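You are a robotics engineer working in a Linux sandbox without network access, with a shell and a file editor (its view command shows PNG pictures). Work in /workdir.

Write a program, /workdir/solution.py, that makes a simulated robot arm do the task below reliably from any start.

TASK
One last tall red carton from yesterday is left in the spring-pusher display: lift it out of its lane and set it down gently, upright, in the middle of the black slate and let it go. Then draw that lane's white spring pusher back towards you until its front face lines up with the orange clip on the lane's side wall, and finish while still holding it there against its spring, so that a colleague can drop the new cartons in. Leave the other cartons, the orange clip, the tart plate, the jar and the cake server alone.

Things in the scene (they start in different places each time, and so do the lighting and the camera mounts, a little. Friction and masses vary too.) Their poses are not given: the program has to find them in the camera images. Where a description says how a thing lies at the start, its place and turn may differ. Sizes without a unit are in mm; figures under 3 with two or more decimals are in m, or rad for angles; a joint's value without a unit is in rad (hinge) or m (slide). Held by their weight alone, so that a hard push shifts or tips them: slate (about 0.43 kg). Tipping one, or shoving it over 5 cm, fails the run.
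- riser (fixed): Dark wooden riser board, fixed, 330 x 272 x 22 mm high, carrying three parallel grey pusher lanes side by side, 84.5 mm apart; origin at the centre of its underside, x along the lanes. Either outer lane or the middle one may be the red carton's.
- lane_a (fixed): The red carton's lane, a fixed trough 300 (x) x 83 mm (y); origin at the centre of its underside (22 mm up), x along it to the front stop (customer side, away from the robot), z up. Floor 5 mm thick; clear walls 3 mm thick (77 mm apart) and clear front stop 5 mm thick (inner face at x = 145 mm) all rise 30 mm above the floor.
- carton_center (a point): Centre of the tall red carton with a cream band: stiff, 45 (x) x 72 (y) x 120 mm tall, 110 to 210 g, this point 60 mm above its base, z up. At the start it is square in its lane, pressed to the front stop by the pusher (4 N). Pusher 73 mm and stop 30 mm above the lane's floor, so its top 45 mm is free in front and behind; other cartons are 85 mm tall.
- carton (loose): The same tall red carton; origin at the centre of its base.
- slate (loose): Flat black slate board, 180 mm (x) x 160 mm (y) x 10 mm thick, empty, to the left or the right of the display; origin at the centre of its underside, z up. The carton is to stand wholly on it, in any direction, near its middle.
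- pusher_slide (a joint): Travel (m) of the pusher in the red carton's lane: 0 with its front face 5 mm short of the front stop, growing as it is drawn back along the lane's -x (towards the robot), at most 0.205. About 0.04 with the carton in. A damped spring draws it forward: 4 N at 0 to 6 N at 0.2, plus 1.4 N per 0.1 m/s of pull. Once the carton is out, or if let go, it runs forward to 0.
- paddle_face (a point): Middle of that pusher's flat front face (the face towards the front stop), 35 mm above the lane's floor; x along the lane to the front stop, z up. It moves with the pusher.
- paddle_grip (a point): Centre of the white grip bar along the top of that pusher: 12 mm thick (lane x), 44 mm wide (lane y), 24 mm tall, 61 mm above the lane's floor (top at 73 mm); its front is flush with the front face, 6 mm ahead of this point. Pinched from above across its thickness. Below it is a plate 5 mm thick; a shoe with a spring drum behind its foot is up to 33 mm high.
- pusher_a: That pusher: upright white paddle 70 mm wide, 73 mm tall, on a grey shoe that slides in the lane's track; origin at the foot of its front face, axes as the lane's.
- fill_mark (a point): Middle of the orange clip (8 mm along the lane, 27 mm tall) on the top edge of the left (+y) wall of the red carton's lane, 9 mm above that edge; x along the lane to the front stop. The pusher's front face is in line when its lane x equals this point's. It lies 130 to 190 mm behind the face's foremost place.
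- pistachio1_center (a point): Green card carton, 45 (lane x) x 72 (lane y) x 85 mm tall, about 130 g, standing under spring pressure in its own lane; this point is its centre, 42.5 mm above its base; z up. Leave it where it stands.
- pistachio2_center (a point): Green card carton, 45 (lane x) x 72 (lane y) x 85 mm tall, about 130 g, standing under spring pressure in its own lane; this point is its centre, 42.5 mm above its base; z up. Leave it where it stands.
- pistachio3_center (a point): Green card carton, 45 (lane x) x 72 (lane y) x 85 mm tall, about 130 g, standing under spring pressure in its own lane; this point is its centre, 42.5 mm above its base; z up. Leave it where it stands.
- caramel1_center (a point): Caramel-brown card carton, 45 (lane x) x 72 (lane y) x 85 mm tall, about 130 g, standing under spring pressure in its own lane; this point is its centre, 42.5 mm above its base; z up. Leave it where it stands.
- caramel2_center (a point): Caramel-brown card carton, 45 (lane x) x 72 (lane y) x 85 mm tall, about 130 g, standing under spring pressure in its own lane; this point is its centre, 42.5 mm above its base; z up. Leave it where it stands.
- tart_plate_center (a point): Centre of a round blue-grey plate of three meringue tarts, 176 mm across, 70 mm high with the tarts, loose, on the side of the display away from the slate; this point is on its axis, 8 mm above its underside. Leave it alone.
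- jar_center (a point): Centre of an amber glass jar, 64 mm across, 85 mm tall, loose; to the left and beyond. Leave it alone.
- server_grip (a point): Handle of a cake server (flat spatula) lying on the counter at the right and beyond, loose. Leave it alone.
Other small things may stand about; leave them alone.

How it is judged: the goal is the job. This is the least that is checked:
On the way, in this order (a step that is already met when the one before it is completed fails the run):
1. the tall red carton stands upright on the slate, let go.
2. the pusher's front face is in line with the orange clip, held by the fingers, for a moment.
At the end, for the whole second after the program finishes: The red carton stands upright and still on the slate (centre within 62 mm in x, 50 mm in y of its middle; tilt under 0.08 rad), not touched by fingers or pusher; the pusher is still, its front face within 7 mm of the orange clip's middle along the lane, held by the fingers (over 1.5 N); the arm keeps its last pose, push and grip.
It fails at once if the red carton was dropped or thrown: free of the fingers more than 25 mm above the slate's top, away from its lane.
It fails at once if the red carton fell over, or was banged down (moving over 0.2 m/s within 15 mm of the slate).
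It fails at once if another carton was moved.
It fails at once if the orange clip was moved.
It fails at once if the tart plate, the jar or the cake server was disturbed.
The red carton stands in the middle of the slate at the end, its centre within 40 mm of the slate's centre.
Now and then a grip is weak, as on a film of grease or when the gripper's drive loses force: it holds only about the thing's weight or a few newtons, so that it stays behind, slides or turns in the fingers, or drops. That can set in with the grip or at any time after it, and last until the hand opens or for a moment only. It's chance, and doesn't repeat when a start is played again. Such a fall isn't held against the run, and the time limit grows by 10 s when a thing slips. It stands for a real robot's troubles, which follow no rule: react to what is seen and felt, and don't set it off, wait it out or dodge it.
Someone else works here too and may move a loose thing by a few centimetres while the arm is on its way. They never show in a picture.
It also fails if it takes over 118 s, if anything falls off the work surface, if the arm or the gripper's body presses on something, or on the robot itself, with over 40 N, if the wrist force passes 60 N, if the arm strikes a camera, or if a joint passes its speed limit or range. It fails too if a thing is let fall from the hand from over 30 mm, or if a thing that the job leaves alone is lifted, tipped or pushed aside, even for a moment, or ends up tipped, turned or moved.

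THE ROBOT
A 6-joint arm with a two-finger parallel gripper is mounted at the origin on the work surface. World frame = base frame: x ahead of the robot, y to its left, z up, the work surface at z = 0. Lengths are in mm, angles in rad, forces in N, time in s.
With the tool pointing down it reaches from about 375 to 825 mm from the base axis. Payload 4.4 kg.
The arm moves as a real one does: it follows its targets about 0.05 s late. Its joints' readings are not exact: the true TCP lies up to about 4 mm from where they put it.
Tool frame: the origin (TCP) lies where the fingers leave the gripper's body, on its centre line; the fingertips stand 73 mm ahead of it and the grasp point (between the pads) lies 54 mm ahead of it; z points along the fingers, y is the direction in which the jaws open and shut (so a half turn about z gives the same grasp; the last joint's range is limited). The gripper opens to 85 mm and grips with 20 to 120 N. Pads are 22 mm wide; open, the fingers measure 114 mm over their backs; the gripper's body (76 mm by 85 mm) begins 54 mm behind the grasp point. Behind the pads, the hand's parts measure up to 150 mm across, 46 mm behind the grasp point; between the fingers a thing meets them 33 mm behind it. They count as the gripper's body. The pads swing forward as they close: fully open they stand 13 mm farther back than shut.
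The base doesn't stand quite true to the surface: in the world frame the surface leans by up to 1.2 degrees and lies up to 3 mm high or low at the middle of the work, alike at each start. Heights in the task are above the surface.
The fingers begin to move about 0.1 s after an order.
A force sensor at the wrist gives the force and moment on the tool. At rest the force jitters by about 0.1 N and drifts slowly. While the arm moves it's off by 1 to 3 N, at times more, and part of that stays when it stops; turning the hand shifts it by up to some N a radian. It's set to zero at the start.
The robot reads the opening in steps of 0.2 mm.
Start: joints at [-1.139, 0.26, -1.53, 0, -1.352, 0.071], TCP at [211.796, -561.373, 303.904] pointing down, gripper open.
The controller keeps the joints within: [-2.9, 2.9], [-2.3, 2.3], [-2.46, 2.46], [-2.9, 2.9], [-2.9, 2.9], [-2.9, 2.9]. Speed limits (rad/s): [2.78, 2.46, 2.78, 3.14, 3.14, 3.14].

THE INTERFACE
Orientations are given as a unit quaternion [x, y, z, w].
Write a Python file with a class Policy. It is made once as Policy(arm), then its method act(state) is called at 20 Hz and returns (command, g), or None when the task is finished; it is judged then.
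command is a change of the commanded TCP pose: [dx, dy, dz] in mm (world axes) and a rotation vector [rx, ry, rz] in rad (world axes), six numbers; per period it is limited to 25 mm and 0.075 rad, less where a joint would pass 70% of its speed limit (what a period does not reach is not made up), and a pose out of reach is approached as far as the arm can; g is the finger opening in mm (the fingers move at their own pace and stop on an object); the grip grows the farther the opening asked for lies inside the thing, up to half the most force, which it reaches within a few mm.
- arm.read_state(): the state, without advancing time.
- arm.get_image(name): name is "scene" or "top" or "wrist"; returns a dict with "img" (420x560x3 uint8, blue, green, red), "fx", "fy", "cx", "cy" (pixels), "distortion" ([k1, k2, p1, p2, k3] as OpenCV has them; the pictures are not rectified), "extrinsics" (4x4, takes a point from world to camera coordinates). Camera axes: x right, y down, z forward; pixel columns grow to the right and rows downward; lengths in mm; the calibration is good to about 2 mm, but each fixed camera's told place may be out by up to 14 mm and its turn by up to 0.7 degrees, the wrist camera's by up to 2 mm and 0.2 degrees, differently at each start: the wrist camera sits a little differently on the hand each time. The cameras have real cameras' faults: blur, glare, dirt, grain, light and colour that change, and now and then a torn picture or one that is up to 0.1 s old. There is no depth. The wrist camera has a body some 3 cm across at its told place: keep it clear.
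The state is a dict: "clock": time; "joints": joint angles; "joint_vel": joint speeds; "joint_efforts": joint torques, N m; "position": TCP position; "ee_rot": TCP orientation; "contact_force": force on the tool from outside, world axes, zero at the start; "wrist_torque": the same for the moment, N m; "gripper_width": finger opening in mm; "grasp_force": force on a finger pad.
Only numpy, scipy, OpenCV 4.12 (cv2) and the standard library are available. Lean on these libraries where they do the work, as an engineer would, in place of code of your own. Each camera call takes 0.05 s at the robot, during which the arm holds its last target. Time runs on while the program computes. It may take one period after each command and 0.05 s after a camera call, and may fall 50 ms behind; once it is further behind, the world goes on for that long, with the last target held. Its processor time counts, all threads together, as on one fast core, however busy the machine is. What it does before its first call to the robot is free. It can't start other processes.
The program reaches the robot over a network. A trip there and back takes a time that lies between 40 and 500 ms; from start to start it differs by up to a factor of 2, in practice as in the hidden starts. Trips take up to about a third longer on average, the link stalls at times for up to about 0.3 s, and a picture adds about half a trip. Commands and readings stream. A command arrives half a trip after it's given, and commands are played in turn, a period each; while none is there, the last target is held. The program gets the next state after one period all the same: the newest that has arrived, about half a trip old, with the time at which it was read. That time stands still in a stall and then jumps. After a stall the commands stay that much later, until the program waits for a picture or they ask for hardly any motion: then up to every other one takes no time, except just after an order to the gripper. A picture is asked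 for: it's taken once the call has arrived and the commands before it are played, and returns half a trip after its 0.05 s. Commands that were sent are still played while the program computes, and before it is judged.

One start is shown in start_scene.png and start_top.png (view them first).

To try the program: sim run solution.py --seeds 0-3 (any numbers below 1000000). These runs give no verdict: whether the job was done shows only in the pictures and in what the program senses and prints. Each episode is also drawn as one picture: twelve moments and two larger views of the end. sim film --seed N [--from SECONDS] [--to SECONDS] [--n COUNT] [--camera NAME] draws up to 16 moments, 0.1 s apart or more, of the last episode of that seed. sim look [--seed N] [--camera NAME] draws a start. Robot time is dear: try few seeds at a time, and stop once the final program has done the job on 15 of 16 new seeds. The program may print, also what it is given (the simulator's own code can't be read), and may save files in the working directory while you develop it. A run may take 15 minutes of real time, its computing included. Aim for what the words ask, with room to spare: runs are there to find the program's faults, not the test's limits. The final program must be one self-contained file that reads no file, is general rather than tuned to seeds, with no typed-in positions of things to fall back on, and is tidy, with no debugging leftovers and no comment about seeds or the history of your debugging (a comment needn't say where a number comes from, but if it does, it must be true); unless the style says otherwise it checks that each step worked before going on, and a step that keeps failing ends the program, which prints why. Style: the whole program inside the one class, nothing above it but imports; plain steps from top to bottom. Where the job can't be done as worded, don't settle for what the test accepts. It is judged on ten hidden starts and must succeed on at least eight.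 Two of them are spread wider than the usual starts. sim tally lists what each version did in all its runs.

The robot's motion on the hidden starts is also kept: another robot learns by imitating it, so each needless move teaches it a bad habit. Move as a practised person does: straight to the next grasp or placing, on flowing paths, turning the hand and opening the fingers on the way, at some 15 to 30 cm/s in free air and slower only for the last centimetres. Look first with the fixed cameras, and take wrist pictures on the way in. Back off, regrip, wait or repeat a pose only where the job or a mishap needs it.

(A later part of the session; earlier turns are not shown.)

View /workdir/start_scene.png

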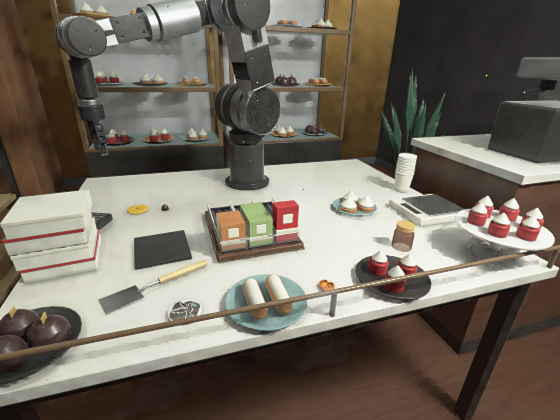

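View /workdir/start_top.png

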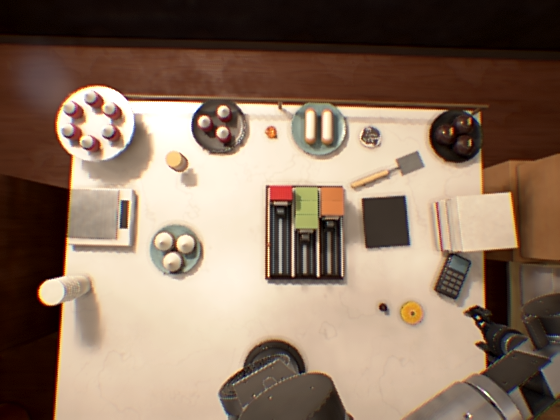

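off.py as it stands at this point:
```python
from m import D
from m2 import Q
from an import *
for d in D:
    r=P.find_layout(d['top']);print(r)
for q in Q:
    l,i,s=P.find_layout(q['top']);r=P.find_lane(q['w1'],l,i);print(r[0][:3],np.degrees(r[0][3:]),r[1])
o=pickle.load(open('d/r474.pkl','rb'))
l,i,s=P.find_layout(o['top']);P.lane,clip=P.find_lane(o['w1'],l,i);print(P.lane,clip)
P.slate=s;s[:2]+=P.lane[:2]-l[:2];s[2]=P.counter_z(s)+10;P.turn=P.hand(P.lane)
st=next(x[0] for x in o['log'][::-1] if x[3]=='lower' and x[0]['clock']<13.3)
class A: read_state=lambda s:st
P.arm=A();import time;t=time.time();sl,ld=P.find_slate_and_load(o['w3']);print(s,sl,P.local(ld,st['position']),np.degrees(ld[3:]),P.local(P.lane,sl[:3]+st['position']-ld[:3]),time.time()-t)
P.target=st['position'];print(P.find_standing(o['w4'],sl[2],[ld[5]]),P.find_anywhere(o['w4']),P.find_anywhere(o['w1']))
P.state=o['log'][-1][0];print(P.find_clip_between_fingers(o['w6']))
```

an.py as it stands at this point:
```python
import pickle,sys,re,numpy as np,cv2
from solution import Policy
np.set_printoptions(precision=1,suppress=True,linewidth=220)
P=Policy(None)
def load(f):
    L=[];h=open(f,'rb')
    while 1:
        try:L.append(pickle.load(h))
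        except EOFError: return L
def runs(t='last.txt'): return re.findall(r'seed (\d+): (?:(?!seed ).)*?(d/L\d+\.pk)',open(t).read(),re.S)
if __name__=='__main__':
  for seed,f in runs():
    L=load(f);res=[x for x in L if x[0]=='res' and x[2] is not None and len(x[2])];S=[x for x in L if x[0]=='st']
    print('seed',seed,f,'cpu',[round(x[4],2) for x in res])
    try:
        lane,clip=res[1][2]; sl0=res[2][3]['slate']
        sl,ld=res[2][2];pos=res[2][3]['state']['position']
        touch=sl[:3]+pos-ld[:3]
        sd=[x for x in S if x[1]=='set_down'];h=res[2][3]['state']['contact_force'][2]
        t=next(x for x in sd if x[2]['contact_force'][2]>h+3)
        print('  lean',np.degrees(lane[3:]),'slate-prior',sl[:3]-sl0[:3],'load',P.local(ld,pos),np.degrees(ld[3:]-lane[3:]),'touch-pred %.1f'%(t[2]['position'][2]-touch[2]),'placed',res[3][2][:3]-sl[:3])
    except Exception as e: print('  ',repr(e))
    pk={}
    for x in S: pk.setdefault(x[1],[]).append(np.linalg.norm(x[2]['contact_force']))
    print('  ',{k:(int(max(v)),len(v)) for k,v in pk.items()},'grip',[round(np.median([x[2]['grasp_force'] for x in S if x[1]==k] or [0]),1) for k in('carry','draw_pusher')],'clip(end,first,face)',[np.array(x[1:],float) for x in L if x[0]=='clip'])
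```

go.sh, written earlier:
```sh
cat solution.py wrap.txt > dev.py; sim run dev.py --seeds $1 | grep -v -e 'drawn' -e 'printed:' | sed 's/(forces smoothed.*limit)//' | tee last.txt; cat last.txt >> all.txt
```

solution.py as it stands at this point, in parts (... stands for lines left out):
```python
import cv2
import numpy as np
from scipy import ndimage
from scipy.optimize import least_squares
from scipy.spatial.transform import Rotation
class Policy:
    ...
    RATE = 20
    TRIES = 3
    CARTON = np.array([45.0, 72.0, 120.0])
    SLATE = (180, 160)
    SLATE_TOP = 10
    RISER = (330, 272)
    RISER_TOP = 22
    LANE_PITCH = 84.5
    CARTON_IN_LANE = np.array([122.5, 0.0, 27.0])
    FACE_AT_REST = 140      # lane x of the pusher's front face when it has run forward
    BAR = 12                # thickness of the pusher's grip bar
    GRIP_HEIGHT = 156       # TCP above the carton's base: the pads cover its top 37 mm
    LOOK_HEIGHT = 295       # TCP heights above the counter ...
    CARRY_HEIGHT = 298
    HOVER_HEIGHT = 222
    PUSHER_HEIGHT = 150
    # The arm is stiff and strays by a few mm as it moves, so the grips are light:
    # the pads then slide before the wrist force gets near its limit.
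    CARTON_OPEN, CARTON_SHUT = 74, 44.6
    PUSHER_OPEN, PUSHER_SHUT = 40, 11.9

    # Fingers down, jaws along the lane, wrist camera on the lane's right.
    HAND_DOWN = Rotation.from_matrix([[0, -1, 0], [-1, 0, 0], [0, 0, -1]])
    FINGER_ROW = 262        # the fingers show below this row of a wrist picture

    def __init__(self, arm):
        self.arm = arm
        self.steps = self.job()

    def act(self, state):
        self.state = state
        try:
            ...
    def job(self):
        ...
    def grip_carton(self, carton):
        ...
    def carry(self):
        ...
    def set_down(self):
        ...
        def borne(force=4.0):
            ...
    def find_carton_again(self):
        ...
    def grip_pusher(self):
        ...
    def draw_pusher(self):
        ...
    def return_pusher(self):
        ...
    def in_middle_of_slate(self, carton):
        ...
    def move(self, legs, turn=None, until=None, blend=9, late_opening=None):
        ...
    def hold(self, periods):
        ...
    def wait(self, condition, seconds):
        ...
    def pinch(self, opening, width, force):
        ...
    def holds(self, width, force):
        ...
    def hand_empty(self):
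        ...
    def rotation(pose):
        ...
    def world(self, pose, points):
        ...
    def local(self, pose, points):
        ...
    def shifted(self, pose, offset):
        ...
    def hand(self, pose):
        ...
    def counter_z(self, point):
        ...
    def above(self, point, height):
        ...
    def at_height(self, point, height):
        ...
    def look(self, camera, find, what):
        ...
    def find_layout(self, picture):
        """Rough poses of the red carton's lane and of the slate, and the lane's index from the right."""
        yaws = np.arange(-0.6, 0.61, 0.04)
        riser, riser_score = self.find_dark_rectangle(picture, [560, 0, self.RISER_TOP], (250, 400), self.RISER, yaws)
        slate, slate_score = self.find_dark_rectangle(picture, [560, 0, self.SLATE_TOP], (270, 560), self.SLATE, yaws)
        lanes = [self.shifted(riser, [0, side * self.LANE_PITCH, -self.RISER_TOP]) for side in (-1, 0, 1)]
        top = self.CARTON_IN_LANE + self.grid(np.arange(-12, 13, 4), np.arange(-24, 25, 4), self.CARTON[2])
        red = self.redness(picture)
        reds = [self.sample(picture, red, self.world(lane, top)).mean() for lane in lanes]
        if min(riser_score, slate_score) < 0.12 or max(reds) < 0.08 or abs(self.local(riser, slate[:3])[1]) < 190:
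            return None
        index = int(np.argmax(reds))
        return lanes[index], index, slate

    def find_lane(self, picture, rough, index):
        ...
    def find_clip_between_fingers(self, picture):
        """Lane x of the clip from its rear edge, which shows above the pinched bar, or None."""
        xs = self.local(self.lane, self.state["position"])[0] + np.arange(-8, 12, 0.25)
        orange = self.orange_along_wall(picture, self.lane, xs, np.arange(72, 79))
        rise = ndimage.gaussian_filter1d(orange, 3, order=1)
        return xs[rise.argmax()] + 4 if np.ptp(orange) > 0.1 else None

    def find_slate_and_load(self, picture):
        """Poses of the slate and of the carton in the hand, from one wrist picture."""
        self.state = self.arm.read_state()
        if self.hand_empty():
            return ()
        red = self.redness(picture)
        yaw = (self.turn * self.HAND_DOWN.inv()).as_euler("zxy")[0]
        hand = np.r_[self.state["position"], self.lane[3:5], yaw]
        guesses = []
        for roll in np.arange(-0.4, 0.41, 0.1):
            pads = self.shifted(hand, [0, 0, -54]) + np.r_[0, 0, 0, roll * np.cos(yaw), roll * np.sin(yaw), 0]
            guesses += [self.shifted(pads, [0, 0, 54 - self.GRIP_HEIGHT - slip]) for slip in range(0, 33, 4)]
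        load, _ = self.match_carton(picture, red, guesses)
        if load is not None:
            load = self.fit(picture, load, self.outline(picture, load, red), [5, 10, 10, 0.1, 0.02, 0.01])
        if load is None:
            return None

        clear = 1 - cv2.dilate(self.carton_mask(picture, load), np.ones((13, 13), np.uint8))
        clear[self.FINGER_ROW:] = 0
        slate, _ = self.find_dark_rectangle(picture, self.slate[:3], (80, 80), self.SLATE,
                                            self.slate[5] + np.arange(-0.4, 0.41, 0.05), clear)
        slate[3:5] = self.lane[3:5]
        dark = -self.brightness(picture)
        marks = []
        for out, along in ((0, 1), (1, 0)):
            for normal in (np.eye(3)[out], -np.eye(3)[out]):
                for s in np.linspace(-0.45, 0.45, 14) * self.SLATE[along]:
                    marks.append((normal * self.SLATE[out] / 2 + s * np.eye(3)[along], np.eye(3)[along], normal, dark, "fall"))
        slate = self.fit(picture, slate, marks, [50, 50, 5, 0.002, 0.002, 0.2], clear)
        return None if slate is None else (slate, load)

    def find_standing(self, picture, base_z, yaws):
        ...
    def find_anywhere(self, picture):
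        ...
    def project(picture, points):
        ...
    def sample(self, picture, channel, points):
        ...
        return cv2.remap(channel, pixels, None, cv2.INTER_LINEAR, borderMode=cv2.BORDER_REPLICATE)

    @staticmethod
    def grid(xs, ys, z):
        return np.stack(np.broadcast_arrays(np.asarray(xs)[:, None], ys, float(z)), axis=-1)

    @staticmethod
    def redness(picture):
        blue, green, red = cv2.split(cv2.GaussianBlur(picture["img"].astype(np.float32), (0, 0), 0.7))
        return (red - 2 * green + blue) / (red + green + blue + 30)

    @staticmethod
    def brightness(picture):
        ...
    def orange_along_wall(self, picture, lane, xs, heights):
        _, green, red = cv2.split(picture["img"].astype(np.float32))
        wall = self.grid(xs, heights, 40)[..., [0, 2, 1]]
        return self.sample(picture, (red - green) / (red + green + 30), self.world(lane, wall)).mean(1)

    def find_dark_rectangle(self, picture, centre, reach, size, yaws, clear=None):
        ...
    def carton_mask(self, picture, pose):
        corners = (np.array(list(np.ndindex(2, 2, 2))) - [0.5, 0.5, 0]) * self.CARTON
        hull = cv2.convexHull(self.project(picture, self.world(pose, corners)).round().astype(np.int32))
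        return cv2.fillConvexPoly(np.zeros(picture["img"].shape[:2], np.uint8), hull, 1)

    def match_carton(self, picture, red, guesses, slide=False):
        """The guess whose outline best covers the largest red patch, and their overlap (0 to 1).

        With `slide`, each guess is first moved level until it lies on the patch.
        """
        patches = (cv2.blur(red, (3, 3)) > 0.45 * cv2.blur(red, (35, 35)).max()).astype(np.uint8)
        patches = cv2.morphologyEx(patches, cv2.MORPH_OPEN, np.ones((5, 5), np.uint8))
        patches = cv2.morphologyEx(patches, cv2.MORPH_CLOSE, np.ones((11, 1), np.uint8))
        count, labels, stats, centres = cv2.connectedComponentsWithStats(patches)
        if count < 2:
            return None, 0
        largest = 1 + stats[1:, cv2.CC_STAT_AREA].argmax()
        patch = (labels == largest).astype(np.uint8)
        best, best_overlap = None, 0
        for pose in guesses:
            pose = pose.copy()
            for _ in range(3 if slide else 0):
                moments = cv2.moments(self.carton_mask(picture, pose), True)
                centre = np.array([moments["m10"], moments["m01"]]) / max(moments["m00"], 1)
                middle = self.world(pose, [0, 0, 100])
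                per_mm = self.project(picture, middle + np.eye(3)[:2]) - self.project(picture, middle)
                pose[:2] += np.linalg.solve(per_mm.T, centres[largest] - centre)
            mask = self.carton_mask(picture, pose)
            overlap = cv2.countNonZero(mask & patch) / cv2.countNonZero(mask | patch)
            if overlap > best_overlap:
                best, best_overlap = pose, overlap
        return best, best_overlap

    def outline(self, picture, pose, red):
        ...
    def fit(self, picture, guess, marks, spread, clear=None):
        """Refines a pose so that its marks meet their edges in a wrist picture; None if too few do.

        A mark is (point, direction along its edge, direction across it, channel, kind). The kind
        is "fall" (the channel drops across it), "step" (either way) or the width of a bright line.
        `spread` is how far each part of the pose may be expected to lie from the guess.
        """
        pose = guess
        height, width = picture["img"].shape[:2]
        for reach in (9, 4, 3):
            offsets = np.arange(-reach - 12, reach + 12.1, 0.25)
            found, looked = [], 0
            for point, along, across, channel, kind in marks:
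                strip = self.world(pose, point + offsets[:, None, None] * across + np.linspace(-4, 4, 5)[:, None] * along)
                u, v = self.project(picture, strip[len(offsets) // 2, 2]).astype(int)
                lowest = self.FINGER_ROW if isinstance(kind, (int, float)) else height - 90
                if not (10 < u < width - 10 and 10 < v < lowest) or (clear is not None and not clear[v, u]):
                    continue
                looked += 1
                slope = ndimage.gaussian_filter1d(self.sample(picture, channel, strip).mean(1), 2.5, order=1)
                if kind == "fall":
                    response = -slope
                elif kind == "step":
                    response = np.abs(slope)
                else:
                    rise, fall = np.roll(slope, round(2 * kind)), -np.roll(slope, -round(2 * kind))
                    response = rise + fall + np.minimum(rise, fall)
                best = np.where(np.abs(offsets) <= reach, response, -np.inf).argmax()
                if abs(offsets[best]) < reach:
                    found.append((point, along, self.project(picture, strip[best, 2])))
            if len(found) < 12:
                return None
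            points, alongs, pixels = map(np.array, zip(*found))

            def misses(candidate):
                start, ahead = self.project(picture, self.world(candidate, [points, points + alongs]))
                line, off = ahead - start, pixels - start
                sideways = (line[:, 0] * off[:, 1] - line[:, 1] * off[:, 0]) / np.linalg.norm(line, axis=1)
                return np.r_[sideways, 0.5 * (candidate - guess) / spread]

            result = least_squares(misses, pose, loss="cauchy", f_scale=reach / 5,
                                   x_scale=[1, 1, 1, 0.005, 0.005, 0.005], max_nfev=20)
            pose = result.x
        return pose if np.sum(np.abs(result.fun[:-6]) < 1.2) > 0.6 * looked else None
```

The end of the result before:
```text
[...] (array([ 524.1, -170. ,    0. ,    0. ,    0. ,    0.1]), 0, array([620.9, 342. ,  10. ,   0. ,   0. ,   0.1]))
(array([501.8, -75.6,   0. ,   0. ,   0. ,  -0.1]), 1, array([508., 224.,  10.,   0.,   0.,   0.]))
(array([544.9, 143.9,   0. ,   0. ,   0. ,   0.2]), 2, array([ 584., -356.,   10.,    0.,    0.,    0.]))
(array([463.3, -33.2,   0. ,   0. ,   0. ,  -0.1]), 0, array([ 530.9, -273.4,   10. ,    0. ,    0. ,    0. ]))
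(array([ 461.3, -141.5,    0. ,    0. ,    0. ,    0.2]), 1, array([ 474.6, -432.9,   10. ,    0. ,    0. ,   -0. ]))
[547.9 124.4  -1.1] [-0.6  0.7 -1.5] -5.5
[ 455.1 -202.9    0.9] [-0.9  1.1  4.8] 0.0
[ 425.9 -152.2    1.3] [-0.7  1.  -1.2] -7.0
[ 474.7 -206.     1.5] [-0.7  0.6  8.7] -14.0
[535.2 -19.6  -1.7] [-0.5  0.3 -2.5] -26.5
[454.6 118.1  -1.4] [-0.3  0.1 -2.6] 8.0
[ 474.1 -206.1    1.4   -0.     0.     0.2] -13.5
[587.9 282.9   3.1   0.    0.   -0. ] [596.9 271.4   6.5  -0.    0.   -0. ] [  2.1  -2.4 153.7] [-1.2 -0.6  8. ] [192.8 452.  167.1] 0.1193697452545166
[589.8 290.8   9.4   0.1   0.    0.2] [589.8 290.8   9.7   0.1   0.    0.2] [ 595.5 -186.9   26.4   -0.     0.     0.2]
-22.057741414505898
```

```bash
cd /workdir; python3 - <<'E'
s=open('solution.py').read()
s=s.replace("""                return np.r_[sideways, 0.5 * (candidate - guess) / spread]

            result = least_squares(misses, pose, loss="cauchy", f_scale=reach / 5,
                                   x_scale=[1, 1, 1, 0.005, 0.005, 0.005], max_nfev=20)
            pose = result.x
        return pose if np.sum(np.abs(result.fun[:-6]) < 1.2) > 0.6 * looked else None""","""                return (line[:, 0] * off[:, 1] - line[:, 1] * off[:, 0]) / np.linalg.norm(line, axis=1)

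            def cost(candidate):
                # Stray marks count less and less; the spread always counts in full.
                miss, scale = misses(candidate), reach / 5
                return np.r_[np.sign(miss) * scale * np.sqrt(np.log1p((miss / scale) ** 2)), (candidate - guess) / spread]

            pose = least_squares(cost, pose, x_scale=[1, 1, 1, 0.005, 0.005, 0.005], ftol=1e-4, max_nfev=20).x
        return pose if np.sum(np.abs(misses(pose)) < 1.2) > 0.6 * looked else None""").replace("""                sideways = (line[:, 0] * off[:, 1] - line[:, 1] * off[:, 0]) / np.linalg.norm(line, axis=1)
""","")
open('solution.py','w').write(s)
E
cat >> off.py <<'E'
c=o['w6'];xs=np.arange(-30,-5,1.)
for z in range(66,86,2): print(z,(P.orange_along_wall(c,P.lane,xs,[z])*100).astype(int),P.project(c,P.world(P.lane,[-14,40,z])))
E
python3 off.py | tail -20
```

```text
[548.  124.4  -1.1] [-0.6  0.7 -1.5] -5.5
[ 455.2 -202.8    0.8] [-0.9  1.   4.8] 0.0
[ 426.2 -152.1    1. ] [-0.7  0.8 -1.2] -7.5
[ 474.7 -205.9    1.4] [-0.7  0.6  8.7] -14.0
[535.2 -19.5  -1.7] [-0.5  0.3 -2.4] -26.5
[454.7 118.2  -1.4] [-0.2  0.1 -2.6] 8.0
[ 474.3 -206.     1.4   -0.     0.     0.2] -13.5
[588.  283.    3.5   0.    0.   -0. ] [596.9 271.4   6.4  -0.    0.   -0. ] [  2.2  -2.3 153.9] [-1.1 -0.5  8.5] [193.2 452.  166.9] 0.09033942222595215
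[589.9 283.7   8.8  -0.    0.    0.2] [589.9 283.8   8.6  -0.    0.    0.2] [ 595.7 -186.9   26.5   -0.     0.     0.2]
-21.995117428343523
66 [ 0 -3 -8 -2  0  0  0  0  0  0  0  0  0  0  0  0  0  1  1  6  0  0  0  0  3] [257.6 339.5]
68 [ 0  0 -3  2  0  0  0  0  0  0  0  0  0  0  0  0  0  0  2  5  0  0  0  0  3] [257.3 342.1]
70 [ 0 -1 -2  6  5  0  0  0  0  0  0  0  0  0  0  0  0  1 11  5  0  0 -1  1  2] [257.1 344.8]
72 [ 1 -1 -5 -1 16  0  0  0  0  0  0  0  0  0  0  0  0  8 18  5  1  0 -1  2  1] [256.8 347.6]
74 [ 2  0 -2 -2  6 18  6  1  0  0  0  0  0  0  0  1  8 22 17  6  2  0  0  2  3] [256.6 350.4]
76 [ 2  2 -2 -1 -4  3 20 29 31 32 30 30 18 21 22 24 22 19 17  7  0 -1  0  2  0] [256.3 353.3]
78 [ 2  0 -1 -2 -1  0 -1 -2 -1 -1 -3  3 14 20 21 21 21 20 19  8  1 -3  1  3  1] [256.1 356.3]
80 [ 2  0 -1  0 -1  0  0 -2 -5 -1 -2  4 15 21 21 22 22 22 20  9  0 -2  4  2  0] [255.8 359.3]
82 [ 2  0 -4 -1 -3 -3 -1 -1 -1 -1  0  7 10  8  7  7  7  6  6  1 -3  0  9  1  0] [255.5 362.4]
84 [ 0  0  3 11  0  0  0 -1 -4 -2 -2 10  8  2  2  3  3  3  4 19 21 15  3  0  0] [255.3 365.6]
```

```bash
cd /workdir; sed -i 's/np.arange(72, 79))/np.arange(77, 82))/; s/self.world(lane, wall)).mean(1)/self.world(lane, wall)).mean(1)/' solution.py; bash go.sh 0-3; python3 an.py
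```

```text
seed 0: ran (16.76 s, 0.51 s of it while the program computed)
  peaks : {'wrist_N': 23.89, 'joint_speed': 0.2}
    d/L13674520.pk
    MISS the carton upright on the slate
    MISS the carton upright on the slate
    MISS the carton upright on the slate
    Stopped: could not see the carton upright on the slate
seed 1: ran (24.07 s, 0.49 s of it while the program computed)
  peaks : {'wrist_N': 33.13, 'joint_speed': 0.24}
    d/L13674491.pk
    Done: the carton is on the slate and the pusher is held at the clip.
seed 2: ran (23.42 s, 0.51 s of it while the program computed)
  peaks : {'wrist_N': 35.74, 'joint_speed': 0.23}; upsets: ['slate was moved 19 mm at 9.6 s']
    d/L13674474.pk
    MISS the carton upright on the slate
    Done: the carton is on the slate and the pusher is held at the clip.
seed 3: ran (23.33 s, 0.51 s of it while the program computed)
  peaks : {'wrist_N': 35.34, 'joint_speed': 0.25}; upsets: ['slate was moved 25 mm at 8.8 s']
    d/L13674473.pk
    Done: the carton is on the slate and the pusher is held at the clip.
4 run
seed 0 d/L13674520.pk cpu [0.31, 0.06, 0.09]
   IndexError('list index out of range')
   {'move': (2, 49), 'hold': (0, 2), 'grip_carton': (1, 42), 'carry': (24, 69), 'set_down': (21, 50), '': (18, 1)} grip [np.float64(18.4), np.float64(0.0)] clip(end,first,face) []
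seed 1 d/L13674491.pk cpu [0.29, 0.06, 0.09, 0.03]
  lean [-0.3  0.  -1.7] slate-prior [ 3.6 -7.2 -2.1] load [ -0.4  -2.5 158.3] [-0.6  0.2  0.1] touch-pred -1.1 placed [ 1.4 -1.   1.7]
   {'move': (3, 70), 'hold': (1, 2), 'grip_carton': (12, 45), 'carry': (14, 63), 'set_down': (14, 58), 'grip_pusher': (14, 83), 'draw_pusher': (15, 46), '': (8, 1)} grip [np.float64(13.7), np.float64(5.2)] clip(end,first,face) [array([-5.6, -4.5, -3.6])]
seed 2 d/L13674474.pk cpu [0.29, 0.07, 0.09, 0.04]
  lean [-0.8  0.9  4.8] slate-prior [19.1 -6.   4.5] load [  1.2  -0.7 151.1] [-0.6 -1.1  0.1] touch-pred 1.7 placed [-1.5  0.8  1.3]
   {'move': (2, 49), 'hold': (1, 2), 'grip_carton': (11, 42), 'carry': (6, 72), 'set_down': (37, 49), 'grip_pusher': (36, 87), 'draw_pusher': (31, 46), '': (19, 1)} grip [np.float64(21.3), np.float64(12.3)] clip(end,first,face) [array([0.2, 0.5, 0.7])]
seed 3 d/L13674473.pk cpu [0.29, 0.07, 0.09, 0.03]
  lean [-0.7  0.9 -1.2] slate-prior [-6.3 12.5  1.5] load [  1.8  -0.1 154.2] [-0.7 -0.8  0. ] touch-pred -0.8 placed [-1.   1.7  1.9]
   {'move': (2, 48), 'hold': (1, 2), 'grip_carton': (9, 44), 'carry': (11, 65), 'set_down': (27, 58), 'grip_pusher': (25, 84), 'draw_pusher': (28, 47), '': (17, 1)} grip [np.float64(21.8), np.float64(11.7)] clip(end,first,face) [array([-7.1, -6.5, -6.4])]
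```

```bash
cd /workdir; cat > sheet.py <<'E'
from an import *
rows=[]
for seed,f in runs():
    if len(sys.argv)>1 and seed not in sys.argv[1:]: continue
    im=[x[2]['img'] for x in load(f) if x[0]=='img' and x[1]=='wrist']
    im=(im+[im[0]*0]*4)[:4]; rows.append(np.hstack(im))
cv2.imwrite('o.png',cv2.resize(np.vstack(rows),None,fx=.8,fy=.8,interpolation=cv2.INTER_AREA))
E
cat > tr.py <<'E'
from an import *
f=dict(runs('all.txt'))[sys.argv[1]];L=load(f);lane=[x for x in L if x[0]=='res' and x[2] is not None][1][2][0];Ri=P.rotation(lane).inv()
for i,x in enumerate(L):
    if x[0]=='st' and x[1] in sys.argv[2:] and i%2==0: st=x[2];print(x[1],round(st['clock'],2),P.local(lane,x[3]),P.local(lane,st['position']),Ri.apply(st['contact_force']),x[4],round(st['gripper_width'],1),round(st['grasp_force'],1))
E
python3 sheet.py; python3 tr.py 2 set_down draw_pusher
```

View /workdir/o.png

```text
set_down 10.55 [166.4 501.8 221.9] [166.  501.9 221.3] [ 0.1  0.1 -1.6] 44.6 45.1 21.3
set_down 10.64 [167.  501.6 220.4] [166.1 501.9 222. ] [ 0.2 -0.1 -1.6] 44.6 45.1 21.3
set_down 10.76 [169.1 500.8 215.3] [166.2 502.  222.7] [ 0.1  0.2 -1.5] 44.6 45.1 21.3
set_down 10.84 [172.5 499.5 206.8] [166.3 502.  222.9] [ 0.  -0.2 -1.4] 44.6 45.1 21.3
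set_down 10.94 [176.5 498.  196.8] [166.3 502.  222.8] [-0.  -0.1 -1.4] 44.6 45.1 21.3
set_down 10.97 [180.1 496.6 187.6] [166.3 502.  222.9] [ 0.2 -0.2 -1.3] 44.6 45.1 21.3
set_down 11.07 [182.4 495.7 181. ] [166.3 502.  222.8] [-0.2 -0.4 -1.2] 44.6 45.1 21.3
set_down 11.23 [183.3 495.4 177.1] [168.7 503.2 221.5] [-0.5  0.2 -0.6] 44.6 45.1 21.3
set_down 11.32 [183.4 495.3 174.7] [171.1 502.6 214.9] [-0.9  0.1 -0.9] 44.6 45.1 21.3
set_down 11.42 [183.4 495.3 172.5] [173.7 499.6 202.1] [ 0.9  0.2 -0.5] 44.6 45.1 21.3
set_down 11.55 [183.4 495.3 170.3] [176.2 495.  181.5] [ 0.  -0.5 -1.8] 44.6 45.1 21.3
set_down 11.65 [183.4 495.3 168.4] [179.2 493.9 173.3] [ 0.  -0.6 -2.2] 44.6 45.1 21.3
set_down 11.75 [183.4 495.3 167. ] [181.7 494.3 171.9] [ 0.4 -0.  -1.5] 44.6 45.1 21.3
set_down 11.83 [183.4 495.3 166.3] [182.7 494.8 172. ] [ 0.1 -0.5 -1.1] 44.6 45.1 21.3
set_down 11.96 [183.4 495.3 165.8] [183.8 495.4 172. ] [-0.1 -0.  -1.1] 44.6 45.1 21.3
set_down 12.05 [183.4 495.3 165.4] [184.6 495.8 172. ] [ 0.1 -0.3 -1.3] 44.6 45.1 21.3
set_down 12.15 [183.4 495.3 165. ] [185.5 496.2 172.1] [ 0.2  0.2 -1.4] 44.6 45.1 21.3
set_down 12.26 [183.4 495.3 164.6] [186.1 496.6 172. ] [ 0.1 -0.4 -1.3] 44.6 45.1 21.3
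set_down 12.35 [183.4 495.3 164.2] [186.  496.5 171.6] [ 0.3 -0.2 -1.2] 44.6 45.1 21.3
set_down 12.45 [183.4 495.3 163.8] [185.  496.  170.2] [ 0.1 -0.2 -1.3] 44.6 45.1 21.3
set_down 12.55 [183.4 495.3 163.4] [184.1 495.6 168.3] [ 0.  -0.6 -1.6] 44.6 45.1 21.3
set_down 12.66 [183.4 495.3 163.4] [184.3 495.4 167.3] [-2.7  4.9 36.9] 74 45.1 21.0
set_down 12.75 [183.4 495.3 163.4] [184.4 495.4 167.3] [-2.2  4.6 35.3] 74 45.1 18.8
set_down 12.85 [183.4 495.3 163.4] [184.4 495.4 167.3] [-2.4  4.5 35.5] 74 45.1 18.8
draw_pusher 18.73 [131.9  -0.  150. ] [132.1  -0.8 150.2] [3.8 3.7 5.6] 11.9 12.1 12.2
draw_pusher 18.84 [130.7   0.  150. ] [132.1  -0.8 150.2] [3.8 3.6 5.7] 11.9 12.1 12.2
draw_pusher 18.94 [126.3  -0.  150. ] [132.1  -0.8 150.2] [3.7 3.7 5.7] 11.9 12.1 12.2
draw_pusher 18.97 [117.7   0.  150. ] [132.1  -0.8 150.2] [3.8 3.8 5.8] 11.9 12.1 12.2
draw_pusher 19.13 [105.9   0.  150. ] [132.1  -0.8 150.2] [3.7 3.8 5.8] 11.9 12.1 12.2
draw_pusher 19.23 [ 93.   0. 150.] [132.1  -0.8 150.2] [3.6 3.7 5.8] 11.9 12.1 12.2
draw_pusher 19.32 [ 80.   0. 150.] [132.1  -0.8 150.2] [3.4 3.8 5.8] 11.9 12.1 12.2
draw_pusher 19.43 [ 67.  -0. 150.] [132.1  -0.8 150.2] [3.9 3.4 7.3] 11.9 12.1 12.4
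draw_pusher 19.52 [ 54.   0. 150.] [131.3  -0.6 149.6] [ 4.  -3.4 28.5] 11.9 12.1 15.1
draw_pusher 19.63 [ 41.   0. 150.] [126.4   0.2 148.8] [  5.4 -16.   25.1] 11.9 12.1 15.6
draw_pusher 19.73 [ 28.   0. 150.] [117.4   0.7 148.4] [  5.5 -20.9  23.3] 11.9 12.1 16.3
draw_pusher 19.82 [ 15.4   0.  150. ] [104.    0.8 148.3] [  6.5 -22.8  -0.5] 11.9 12.1 13.7
draw_pusher 19.94 [  4.7  -0.  150. ] [ 87.2   1.  148.2] [  6.6 -20.4 -11.7] 11.9 12.1 12.9
draw_pusher 20.03 [ -2.1  -0.  150. ] [ 74.8   1.3 148.1] [  6.5 -17.7 -13.4] 11.9 12.1 12.8
draw_pusher 20.13 [ -4.9   0.  150. ] [ 61.8   1.4 147.9] [  7.3 -16.8 -15.1] 11.9 12.1 12.8
draw_pusher 20.23 [ -5.5  -0.  150. ] [ 49.9   1.5 147.7] [  8.  -16.1 -18.2] 11.9 12.1 12.7
draw_pusher 20.34 [ -5.5  -0.  150. ] [ 34.6   1.6 147.6] [  7.8 -14.5 -18.6] 11.9 12.1 12.8
draw_pusher 20.42 [ -5.5  -0.  150. ] [ 24.8   1.7 147.5] [  7.1 -11.7 -18.9] 11.9 12.1 12.8
draw_pusher 20.52 [ -5.5  -0.  150. ] [ 12.3   1.9 147.6] [  6.7  -8.6 -21.2] 11.9 12.1 12.5
draw_pusher 20.62 [ -5.5  -0.  150. ] [  2.1   2.2 148.1] [  6.9  -4.3 -20.7] 11.9 12.1 11.8
draw_pusher 20.69 [ -5.5  -0.  150. ] [ -2.7   2.3 148.7] [  6.8  -2.1 -20.8] 11.9 12.1 11.3
draw_pusher 20.79 [ -5.5  -0.  150. ] [ -5.2   2.4 149.2] [  5.9  -0.6 -19.5] 11.9 12.1 10.9
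draw_pusher 21.52 [ -5.5  -0.  150. ] [ -5.3   2.4 149.1] [  5.6  -0.8 -18.3] 11.9 12.1 11.0
```

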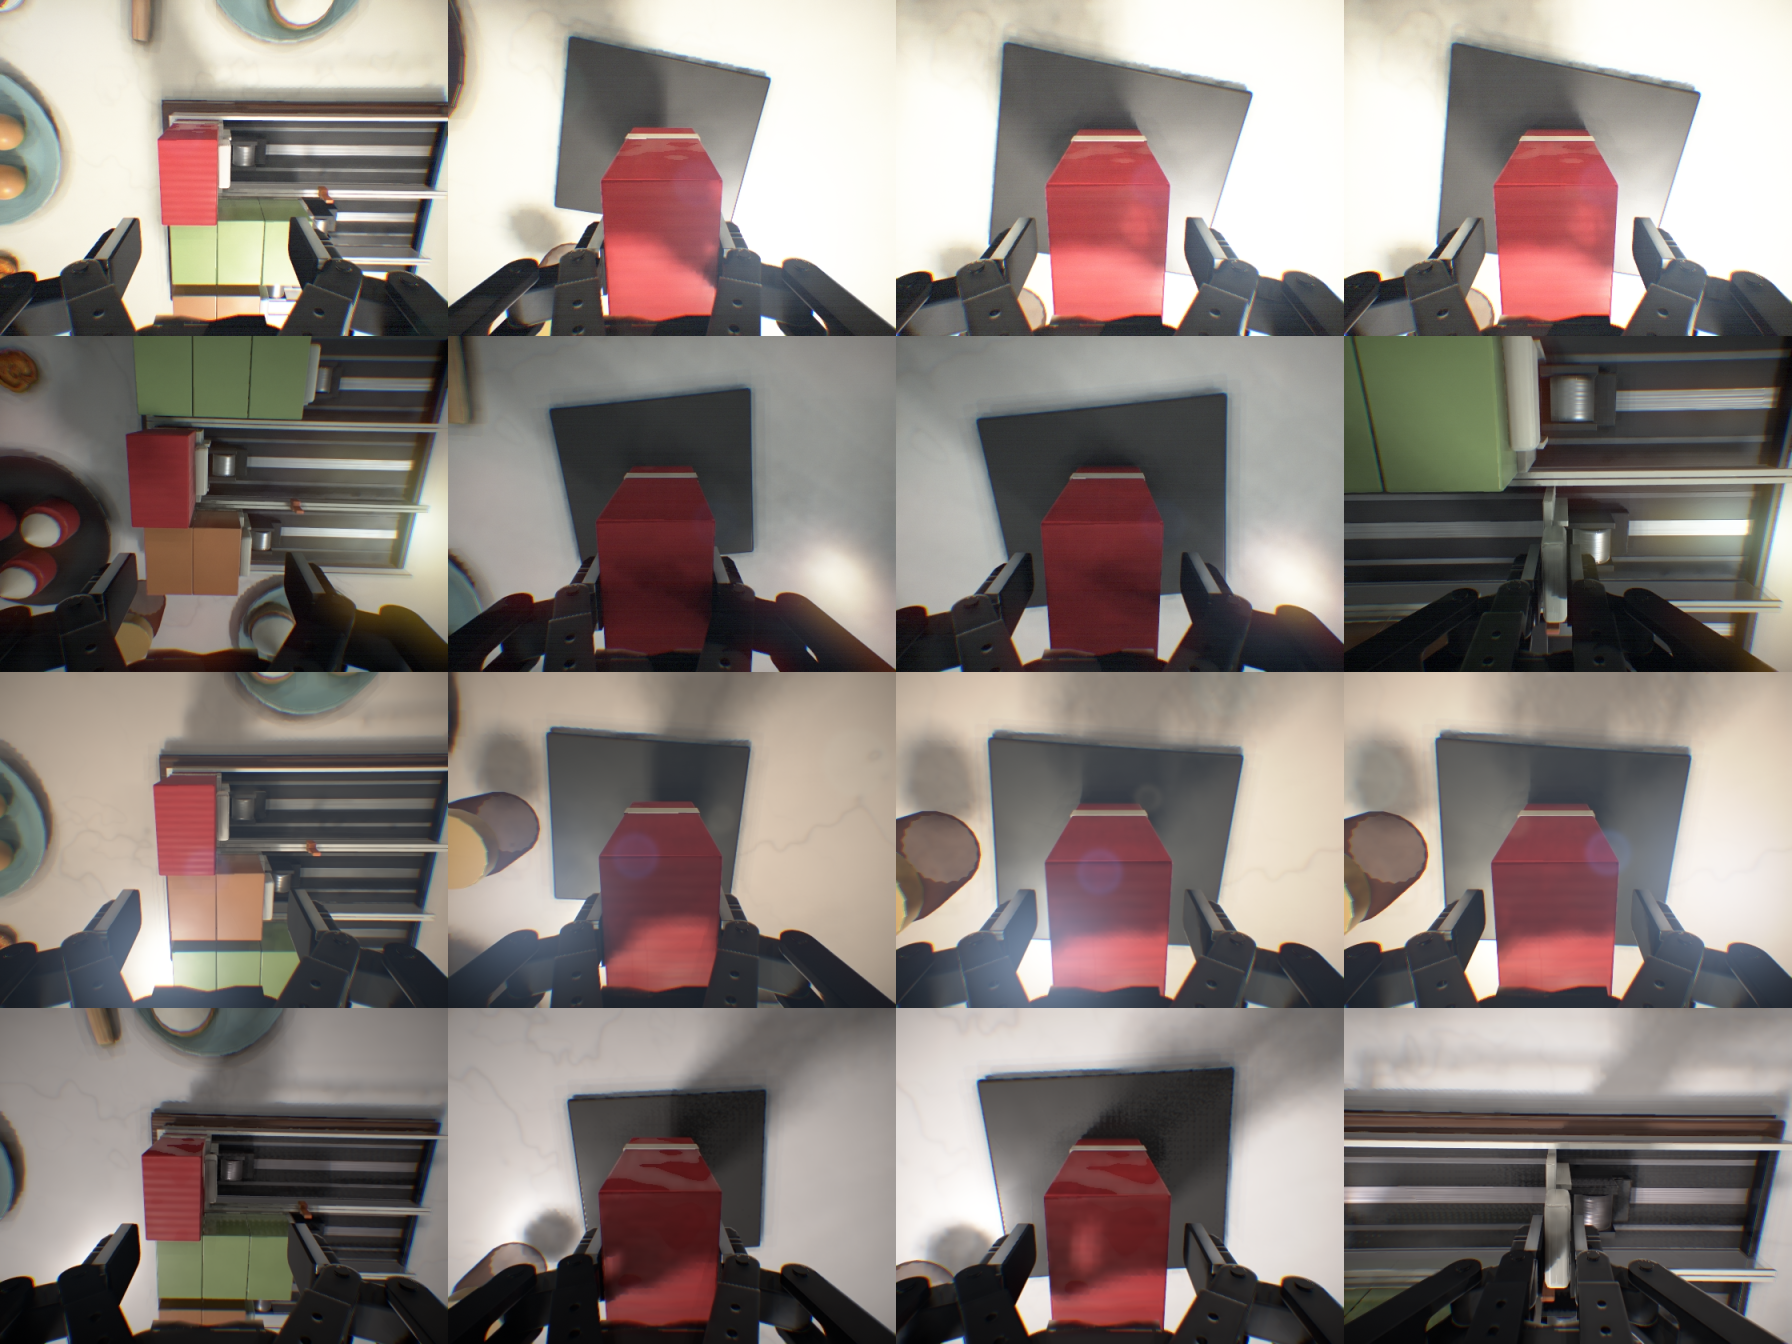

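```bash
cd /workdir; cat > rp.py <<'E'
from an import *
import glob
class A:
    def read_state(s): return P.state
P.arm=A()
of=P.fit;om=P.match_carton;info=[]
def m(*a,**k):
    r=om(*a,**k);info.append('iou %.2f'%r[1]);return r
def f(p,g,*a,**k):
    r=of(p,g,*a,**k);info.append('d'+str(None if r is None else (r-g)[:3]));return r
P.match_carton=m;P.fit=f
for seed,fn in runs(sys.argv[1] if len(sys.argv)>1 else 'all.txt'):
    L=load(fn);print('seed',seed)
    touch=None
    for i,x in enumerate(L):
        if x[0]!='res':continue
        pic=L[i-1][2];P.__dict__.update(x[3]);info.clear();w=x[1]
        if 'display' in w: lay=P.find_layout(pic);continue
        if 'clip' in w: r=P.find_lane(pic,*lay[:2]);r=r and (np.degrees(r[0][3:]),r[1])
        elif 'hand' in w:
            r=P.find_slate_and_load(pic)
            if r:
                sl,ld=r;pos=P.state['position'];h=P.state['contact_force'][2]
                t=next((y[2]['position'][2] for y in L[i:] if y[0]=='st' and y[2]['contact_force'][2]>h+3),0)
                r=(P.local(ld,pos),np.degrees(ld[3:]-P.lane[3:]),'slate dz %.1f'%(sl[2]-P.slate[2]),'touch err %.1f'%(t-(sl+np.r_[pos,0,0,0]-ld)[2]),'blind %.1f'%(t-P.slate[2]-156))
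        elif 'on the slate' in w:
            r=P.find_standing(pic,P.slate[2],[P.lane[5]]);r=None if r is None else r[:3]-P.slate[:3]
        else: r=P.find_anywhere(pic)
        print('   ',w[-12:],r,*info)
E
python3 rp.py
python3 - <<'E'
s=open('solution.py').read()
s=s.replace("""        return (red - 2 * green + blue) / (red + green + blue + 30)
""","""        # The closing paints over the carton's cream band.
        return cv2.morphologyEx((red - 2 * green + blue) / (red + green + blue + 30), cv2.MORPH_CLOSE, np.ones((band, band)))
""").replace("def redness(picture):","def redness(picture, band=13):").replace("""        red = self.redness(picture)
        reds =""","""        red = self.redness(picture, band=1)
        reds =""").replace("""        patches = cv2.morphologyEx(patches, cv2.MORPH_CLOSE, np.ones((11, 1), np.uint8))
""","").replace("[5, 10, 10, 0.1, 0.02, 0.01]","[5, 10, 10, 0.1, 0.003, 0.01]").replace("> 0.45 * cv2","> 0.4 * cv2")
open('solution.py','w').write(s)
E
python3 rp.py
```

```text
seed 0
    and its clip (array([-0.7,  0.6,  8.7]), np.float64(-13.5)) iou 0.89 d[-2.2 -3.1  1.3]
     in the hand (array([  2.2,   0.5, 155.1]), array([-0.6, -1. , -0.2]), 'slate dz 1.9', 'touch err -0.0', 'blind 1.0') iou 0.92 d[ 0.7 -2.3  8.9] d[1.  0.7 1.9]
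    on the slate None iou 0.86 dNone
    on the slate None iou 0.86 dNone
    on the slate None iou 0.86 dNone
seed 1
    and its clip (array([-0.3,  0. , -1.7]), np.float64(-4.5)) iou 0.84 d[-3.2  1.  -0.1]
     in the hand (array([ -0.4,  -2.5, 158.3]), array([-0.6,  0.2,  0.1]), 'slate dz -2.1', 'touch err -1.1', 'blind -1.0') iou 0.90 d[0.  0.8 9.7] d[-1.5  4.4 -2.1]
    on the slate [ 1.4 -0.9  1.2] iou 0.87 d[0.3 5.1 1.2]
seed 2
    and its clip (array([-0.8,  0.9,  4.8]), np.float64(0.5)) iou 0.93 d[-2.4 -2.8  0.2]
     in the hand (array([  1.2,  -0.7, 151.1]), array([-0.6, -1.1,  0.1]), 'slate dz 4.5', 'touch err 1.7', 'blind 1.3') iou 0.91 d[ 1.7 -0.8 12.9] d[-0.9 -1.8  4.5]
    on the slate None iou 0.78 dNone
    on the slate None iou 0.85 dNone
seed 3
    and its clip (array([-0.7,  0.9, -1.2]), np.float64(-6.5)) iou 0.85 d[-3.5 -2.7  0.8]
     in the hand (array([  1.8,  -0.1, 154.2]), array([-0.7, -0.8,  0. ]), 'slate dz 1.5', 'touch err -0.8', 'blind -1.2') iou 0.87 d[ 0.6 -1.7  9.8] d[2.1 0.9 1.5]
    on the slate [-1.1  1.7  1.9] iou 0.86 d[0.3 6.6 1.9]
seed 0
    and its clip (array([-0.7,  0.6,  8.7]), np.float64(-13.5)) iou 0.94 d[-2.5 -1.3  1.3]
     in the hand (array([  1.3,   0.6, 155.5]), array([-0.7, -0.1, -0.2]), 'slate dz 1.9', 'touch err -0.4', 'blind 1.0') iou 0.91 d[-0.9 -2.5  8.6] d[1.  0.7 1.9]
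    on the slate [-0.7  0.7  1.6] iou 0.88 d[-1.   4.9  1.6]
    on the slate [-0.7  0.7  1.7] iou 0.88 d[-1.   4.9  1.7]
    on the slate [-0.6  0.7  1.5] iou 0.88 d[-0.9  4.9  1.5]
seed 1
    and its clip (array([-0.4,  0.2, -1.7]), np.float64(-4.5)) iou 0.88 d[-2.8  1.5 -0.4]
     in the hand (array([ -0.4,  -2.6, 158.8]), array([-0.6,  0.1, -0.1]), 'slate dz -2.1', 'touch err -1.7', 'blind -1.0') iou 0.89 d[0.3 0.8 5.2] d[-1.5  4.4 -2.1]
    on the slate [ 1.4 -0.9  1.2] iou 0.87 d[-1.   1.1  1.2]
seed 2
    and its clip (array([-0.8,  0.9,  4.8]), np.float64(0.5)) iou 0.95 d[-2.5 -1.9  0.2]
     in the hand (array([  0.4,  -0.2, 152. ]), array([-0.5, -0.1,  0.2]), 'slate dz 4.5', 'touch err 0.9', 'blind 1.3') iou 0.90 d[ 0.  -0.9 12. ] d[-0.9 -1.8  4.5]
    on the slate None iou 0.82 dNone
    on the slate [-1.6  0.7  1.2] iou 0.84 d[-0.9  6.3  1.2]
seed 3
    and its clip (array([ 0.1, -1. , -1.8]), np.float64(-7.5)) iou 0.87 d[-1.5 -1.6  2.6]
     in the hand (array([  1.1,  -0.3, 154.2]), array([-0.8, -0.1,  0.1]), 'slate dz 1.5', 'touch err -0.8', 'blind -1.2') iou 0.89 d[-0.7 -1.8  9.9] d[2.1 0.9 1.5]
    on the slate [-1.   1.7  1.5] iou 0.88 d[0.5 5.2 1.5]
```

```bash
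cd /workdir; python3 - <<'E'
s=open('solution.py').read()
s=s.replace("""        count, labels, stats, centres""","""        patches[self.BODY_ROW:] = 0
        count, labels, stats, centres""").replace("""        return cv2.fillConvexPoly(np.zeros(picture["img"].shape[:2], np.uint8), hull, 1)
""","""        mask = cv2.fillConvexPoly(np.zeros(picture["img"].shape[:2], np.uint8), hull, 1)
        mask[self.BODY_ROW:] = 0
        return mask
""").replace("else height - 90","else self.BODY_ROW").replace("""height, width = picture["img"].shape[:2]""","""width = picture["img"].shape[1]""").replace("""    FINGER_ROW = 262        # the fingers show below this row of a wrist picture
""","""    FINGER_ROW = 262        # the fingers show below this row of a wrist picture
    BODY_ROW = 335          # and below this one the knuckles close in on the view between them
""")
open('solution.py','w').write(s)
E
python3 rp.py; cat > dbg.py <<'E'
from an import *
import solution
L=load(dict(runs('all.txt'))[sys.argv[1]]);pics=[x[2] for x in L if x[0]=='img']
o=solution.least_squares;ims=[]
def ls(cost,p,**k):
    r=o(cost,p,**k);m=cost.__closure__[cost.__code__.co_freevars.index('misses')].cell_contents
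    px=m.__closure__[m.__code__.co_freevars.index('pixels')].cell_contents
    im=cv2.resize(pics[1]['img'][40:320,120:],None,fx=2,fy=2)
    for u,e in zip(px,m(r.x)): cv2.circle(im,tuple(((u+.5-[120,40])*2).astype(int)),2,(0,255,0) if abs(e)<1 else (255,0,0),-1)
    ims.append(im);print(r.x[:3],np.degrees(r.x[3:]),r.nfev,r.cost);return r
solution.least_squares=ls
P.find_lane(pics[1],*P.find_layout(pics[0])[:2])
cv2.imwrite('o.png',np.hstack([ims[0],ims[-1]]))
E
python3 dbg.py 3
```

View /workdir/o.png

```text
seed 0
    and its clip (array([-0.7,  0.6,  8.7]), np.float64(-13.5)) iou 0.94 d[-2.5 -1.3  1.3]
     in the hand (array([  1.2,   0.4, 154.8]), array([-0.8, -0.1, -0.2]), 'slate dz 1.9', 'touch err 0.4', 'blind 1.0') iou 0.94 d[-0.9 -2.7  5.3] d[1.  0.7 1.9]
    on the slate [-0.7  0.7  1.5] iou 0.98 d[ 0.1 -1.5  1.5]
    on the slate [-0.8  0.6  1.9] iou 0.98 d[-0.  -1.7  1.9]
    on the slate [-0.6  0.6  1.6] iou 0.98 d[ 0.3 -1.5  1.6]
seed 1
    and its clip (array([-0.4,  0.2, -1.7]), np.float64(-4.5)) iou 0.88 d[-2.8  1.5 -0.4]
     in the hand (array([ -0.4,  -2.5, 158.7]), array([-0.6,  0.1, -0. ]), 'slate dz -2.1', 'touch err -1.6', 'blind -1.0') iou 0.94 d[ 0.3  0.8 -2.7] d[-1.5  4.4 -2.1]
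    on the slate [ 1.5 -0.9  1.4] iou 0.98 d[-0.1 -0.9  1.4]
seed 2
    and its clip (array([-0.8,  0.9,  4.8]), np.float64(0.5)) iou 0.95 d[-2.5 -1.9  0.2]
     in the hand (array([  0.5,  -0.3, 151.7]), array([-0.5, -0.1,  0.2]), 'slate dz 4.5', 'touch err 1.2', 'blind 1.3') iou 0.97 d[-0.2 -1.1  4.4] d[-0.9 -1.8  4.5]
    on the slate [-1.5  1.1 -1.1] iou 0.94 d[ 1.2  0.9 -1.1]
    on the slate [-1.6  0.8  0.9] iou 0.95 d[-0.4 -1.8  0.9]
seed 3
    and its clip (array([ 0.1, -1. , -1.8]), np.float64(-7.5)) iou 0.87 d[-1.5 -1.6  2.6]
     in the hand (array([  1.1,  -0.2, 154.2]), array([-0.8, -0.1,  0. ]), 'slate dz 1.5', 'touch err -0.9', 'blind -1.2') iou 0.94 d[-0.8 -1.8  1.8] d[2.1 0.9 1.5]
    on the slate [-1.1  1.7  1.3] iou 0.98 d[-0.1 -0.9  1.3]
[ 430.  -152.2    3.9] [ 0.6 -1.8 -2.1] 7 31.026148048142584
[ 428.6 -152.1    2.7] [ 0.2 -0.9 -1.8] 11 10.686979776188133
[ 428.6 -152.1    2.6] [ 0.1 -1.  -1.8] 4 7.576248927459298
```

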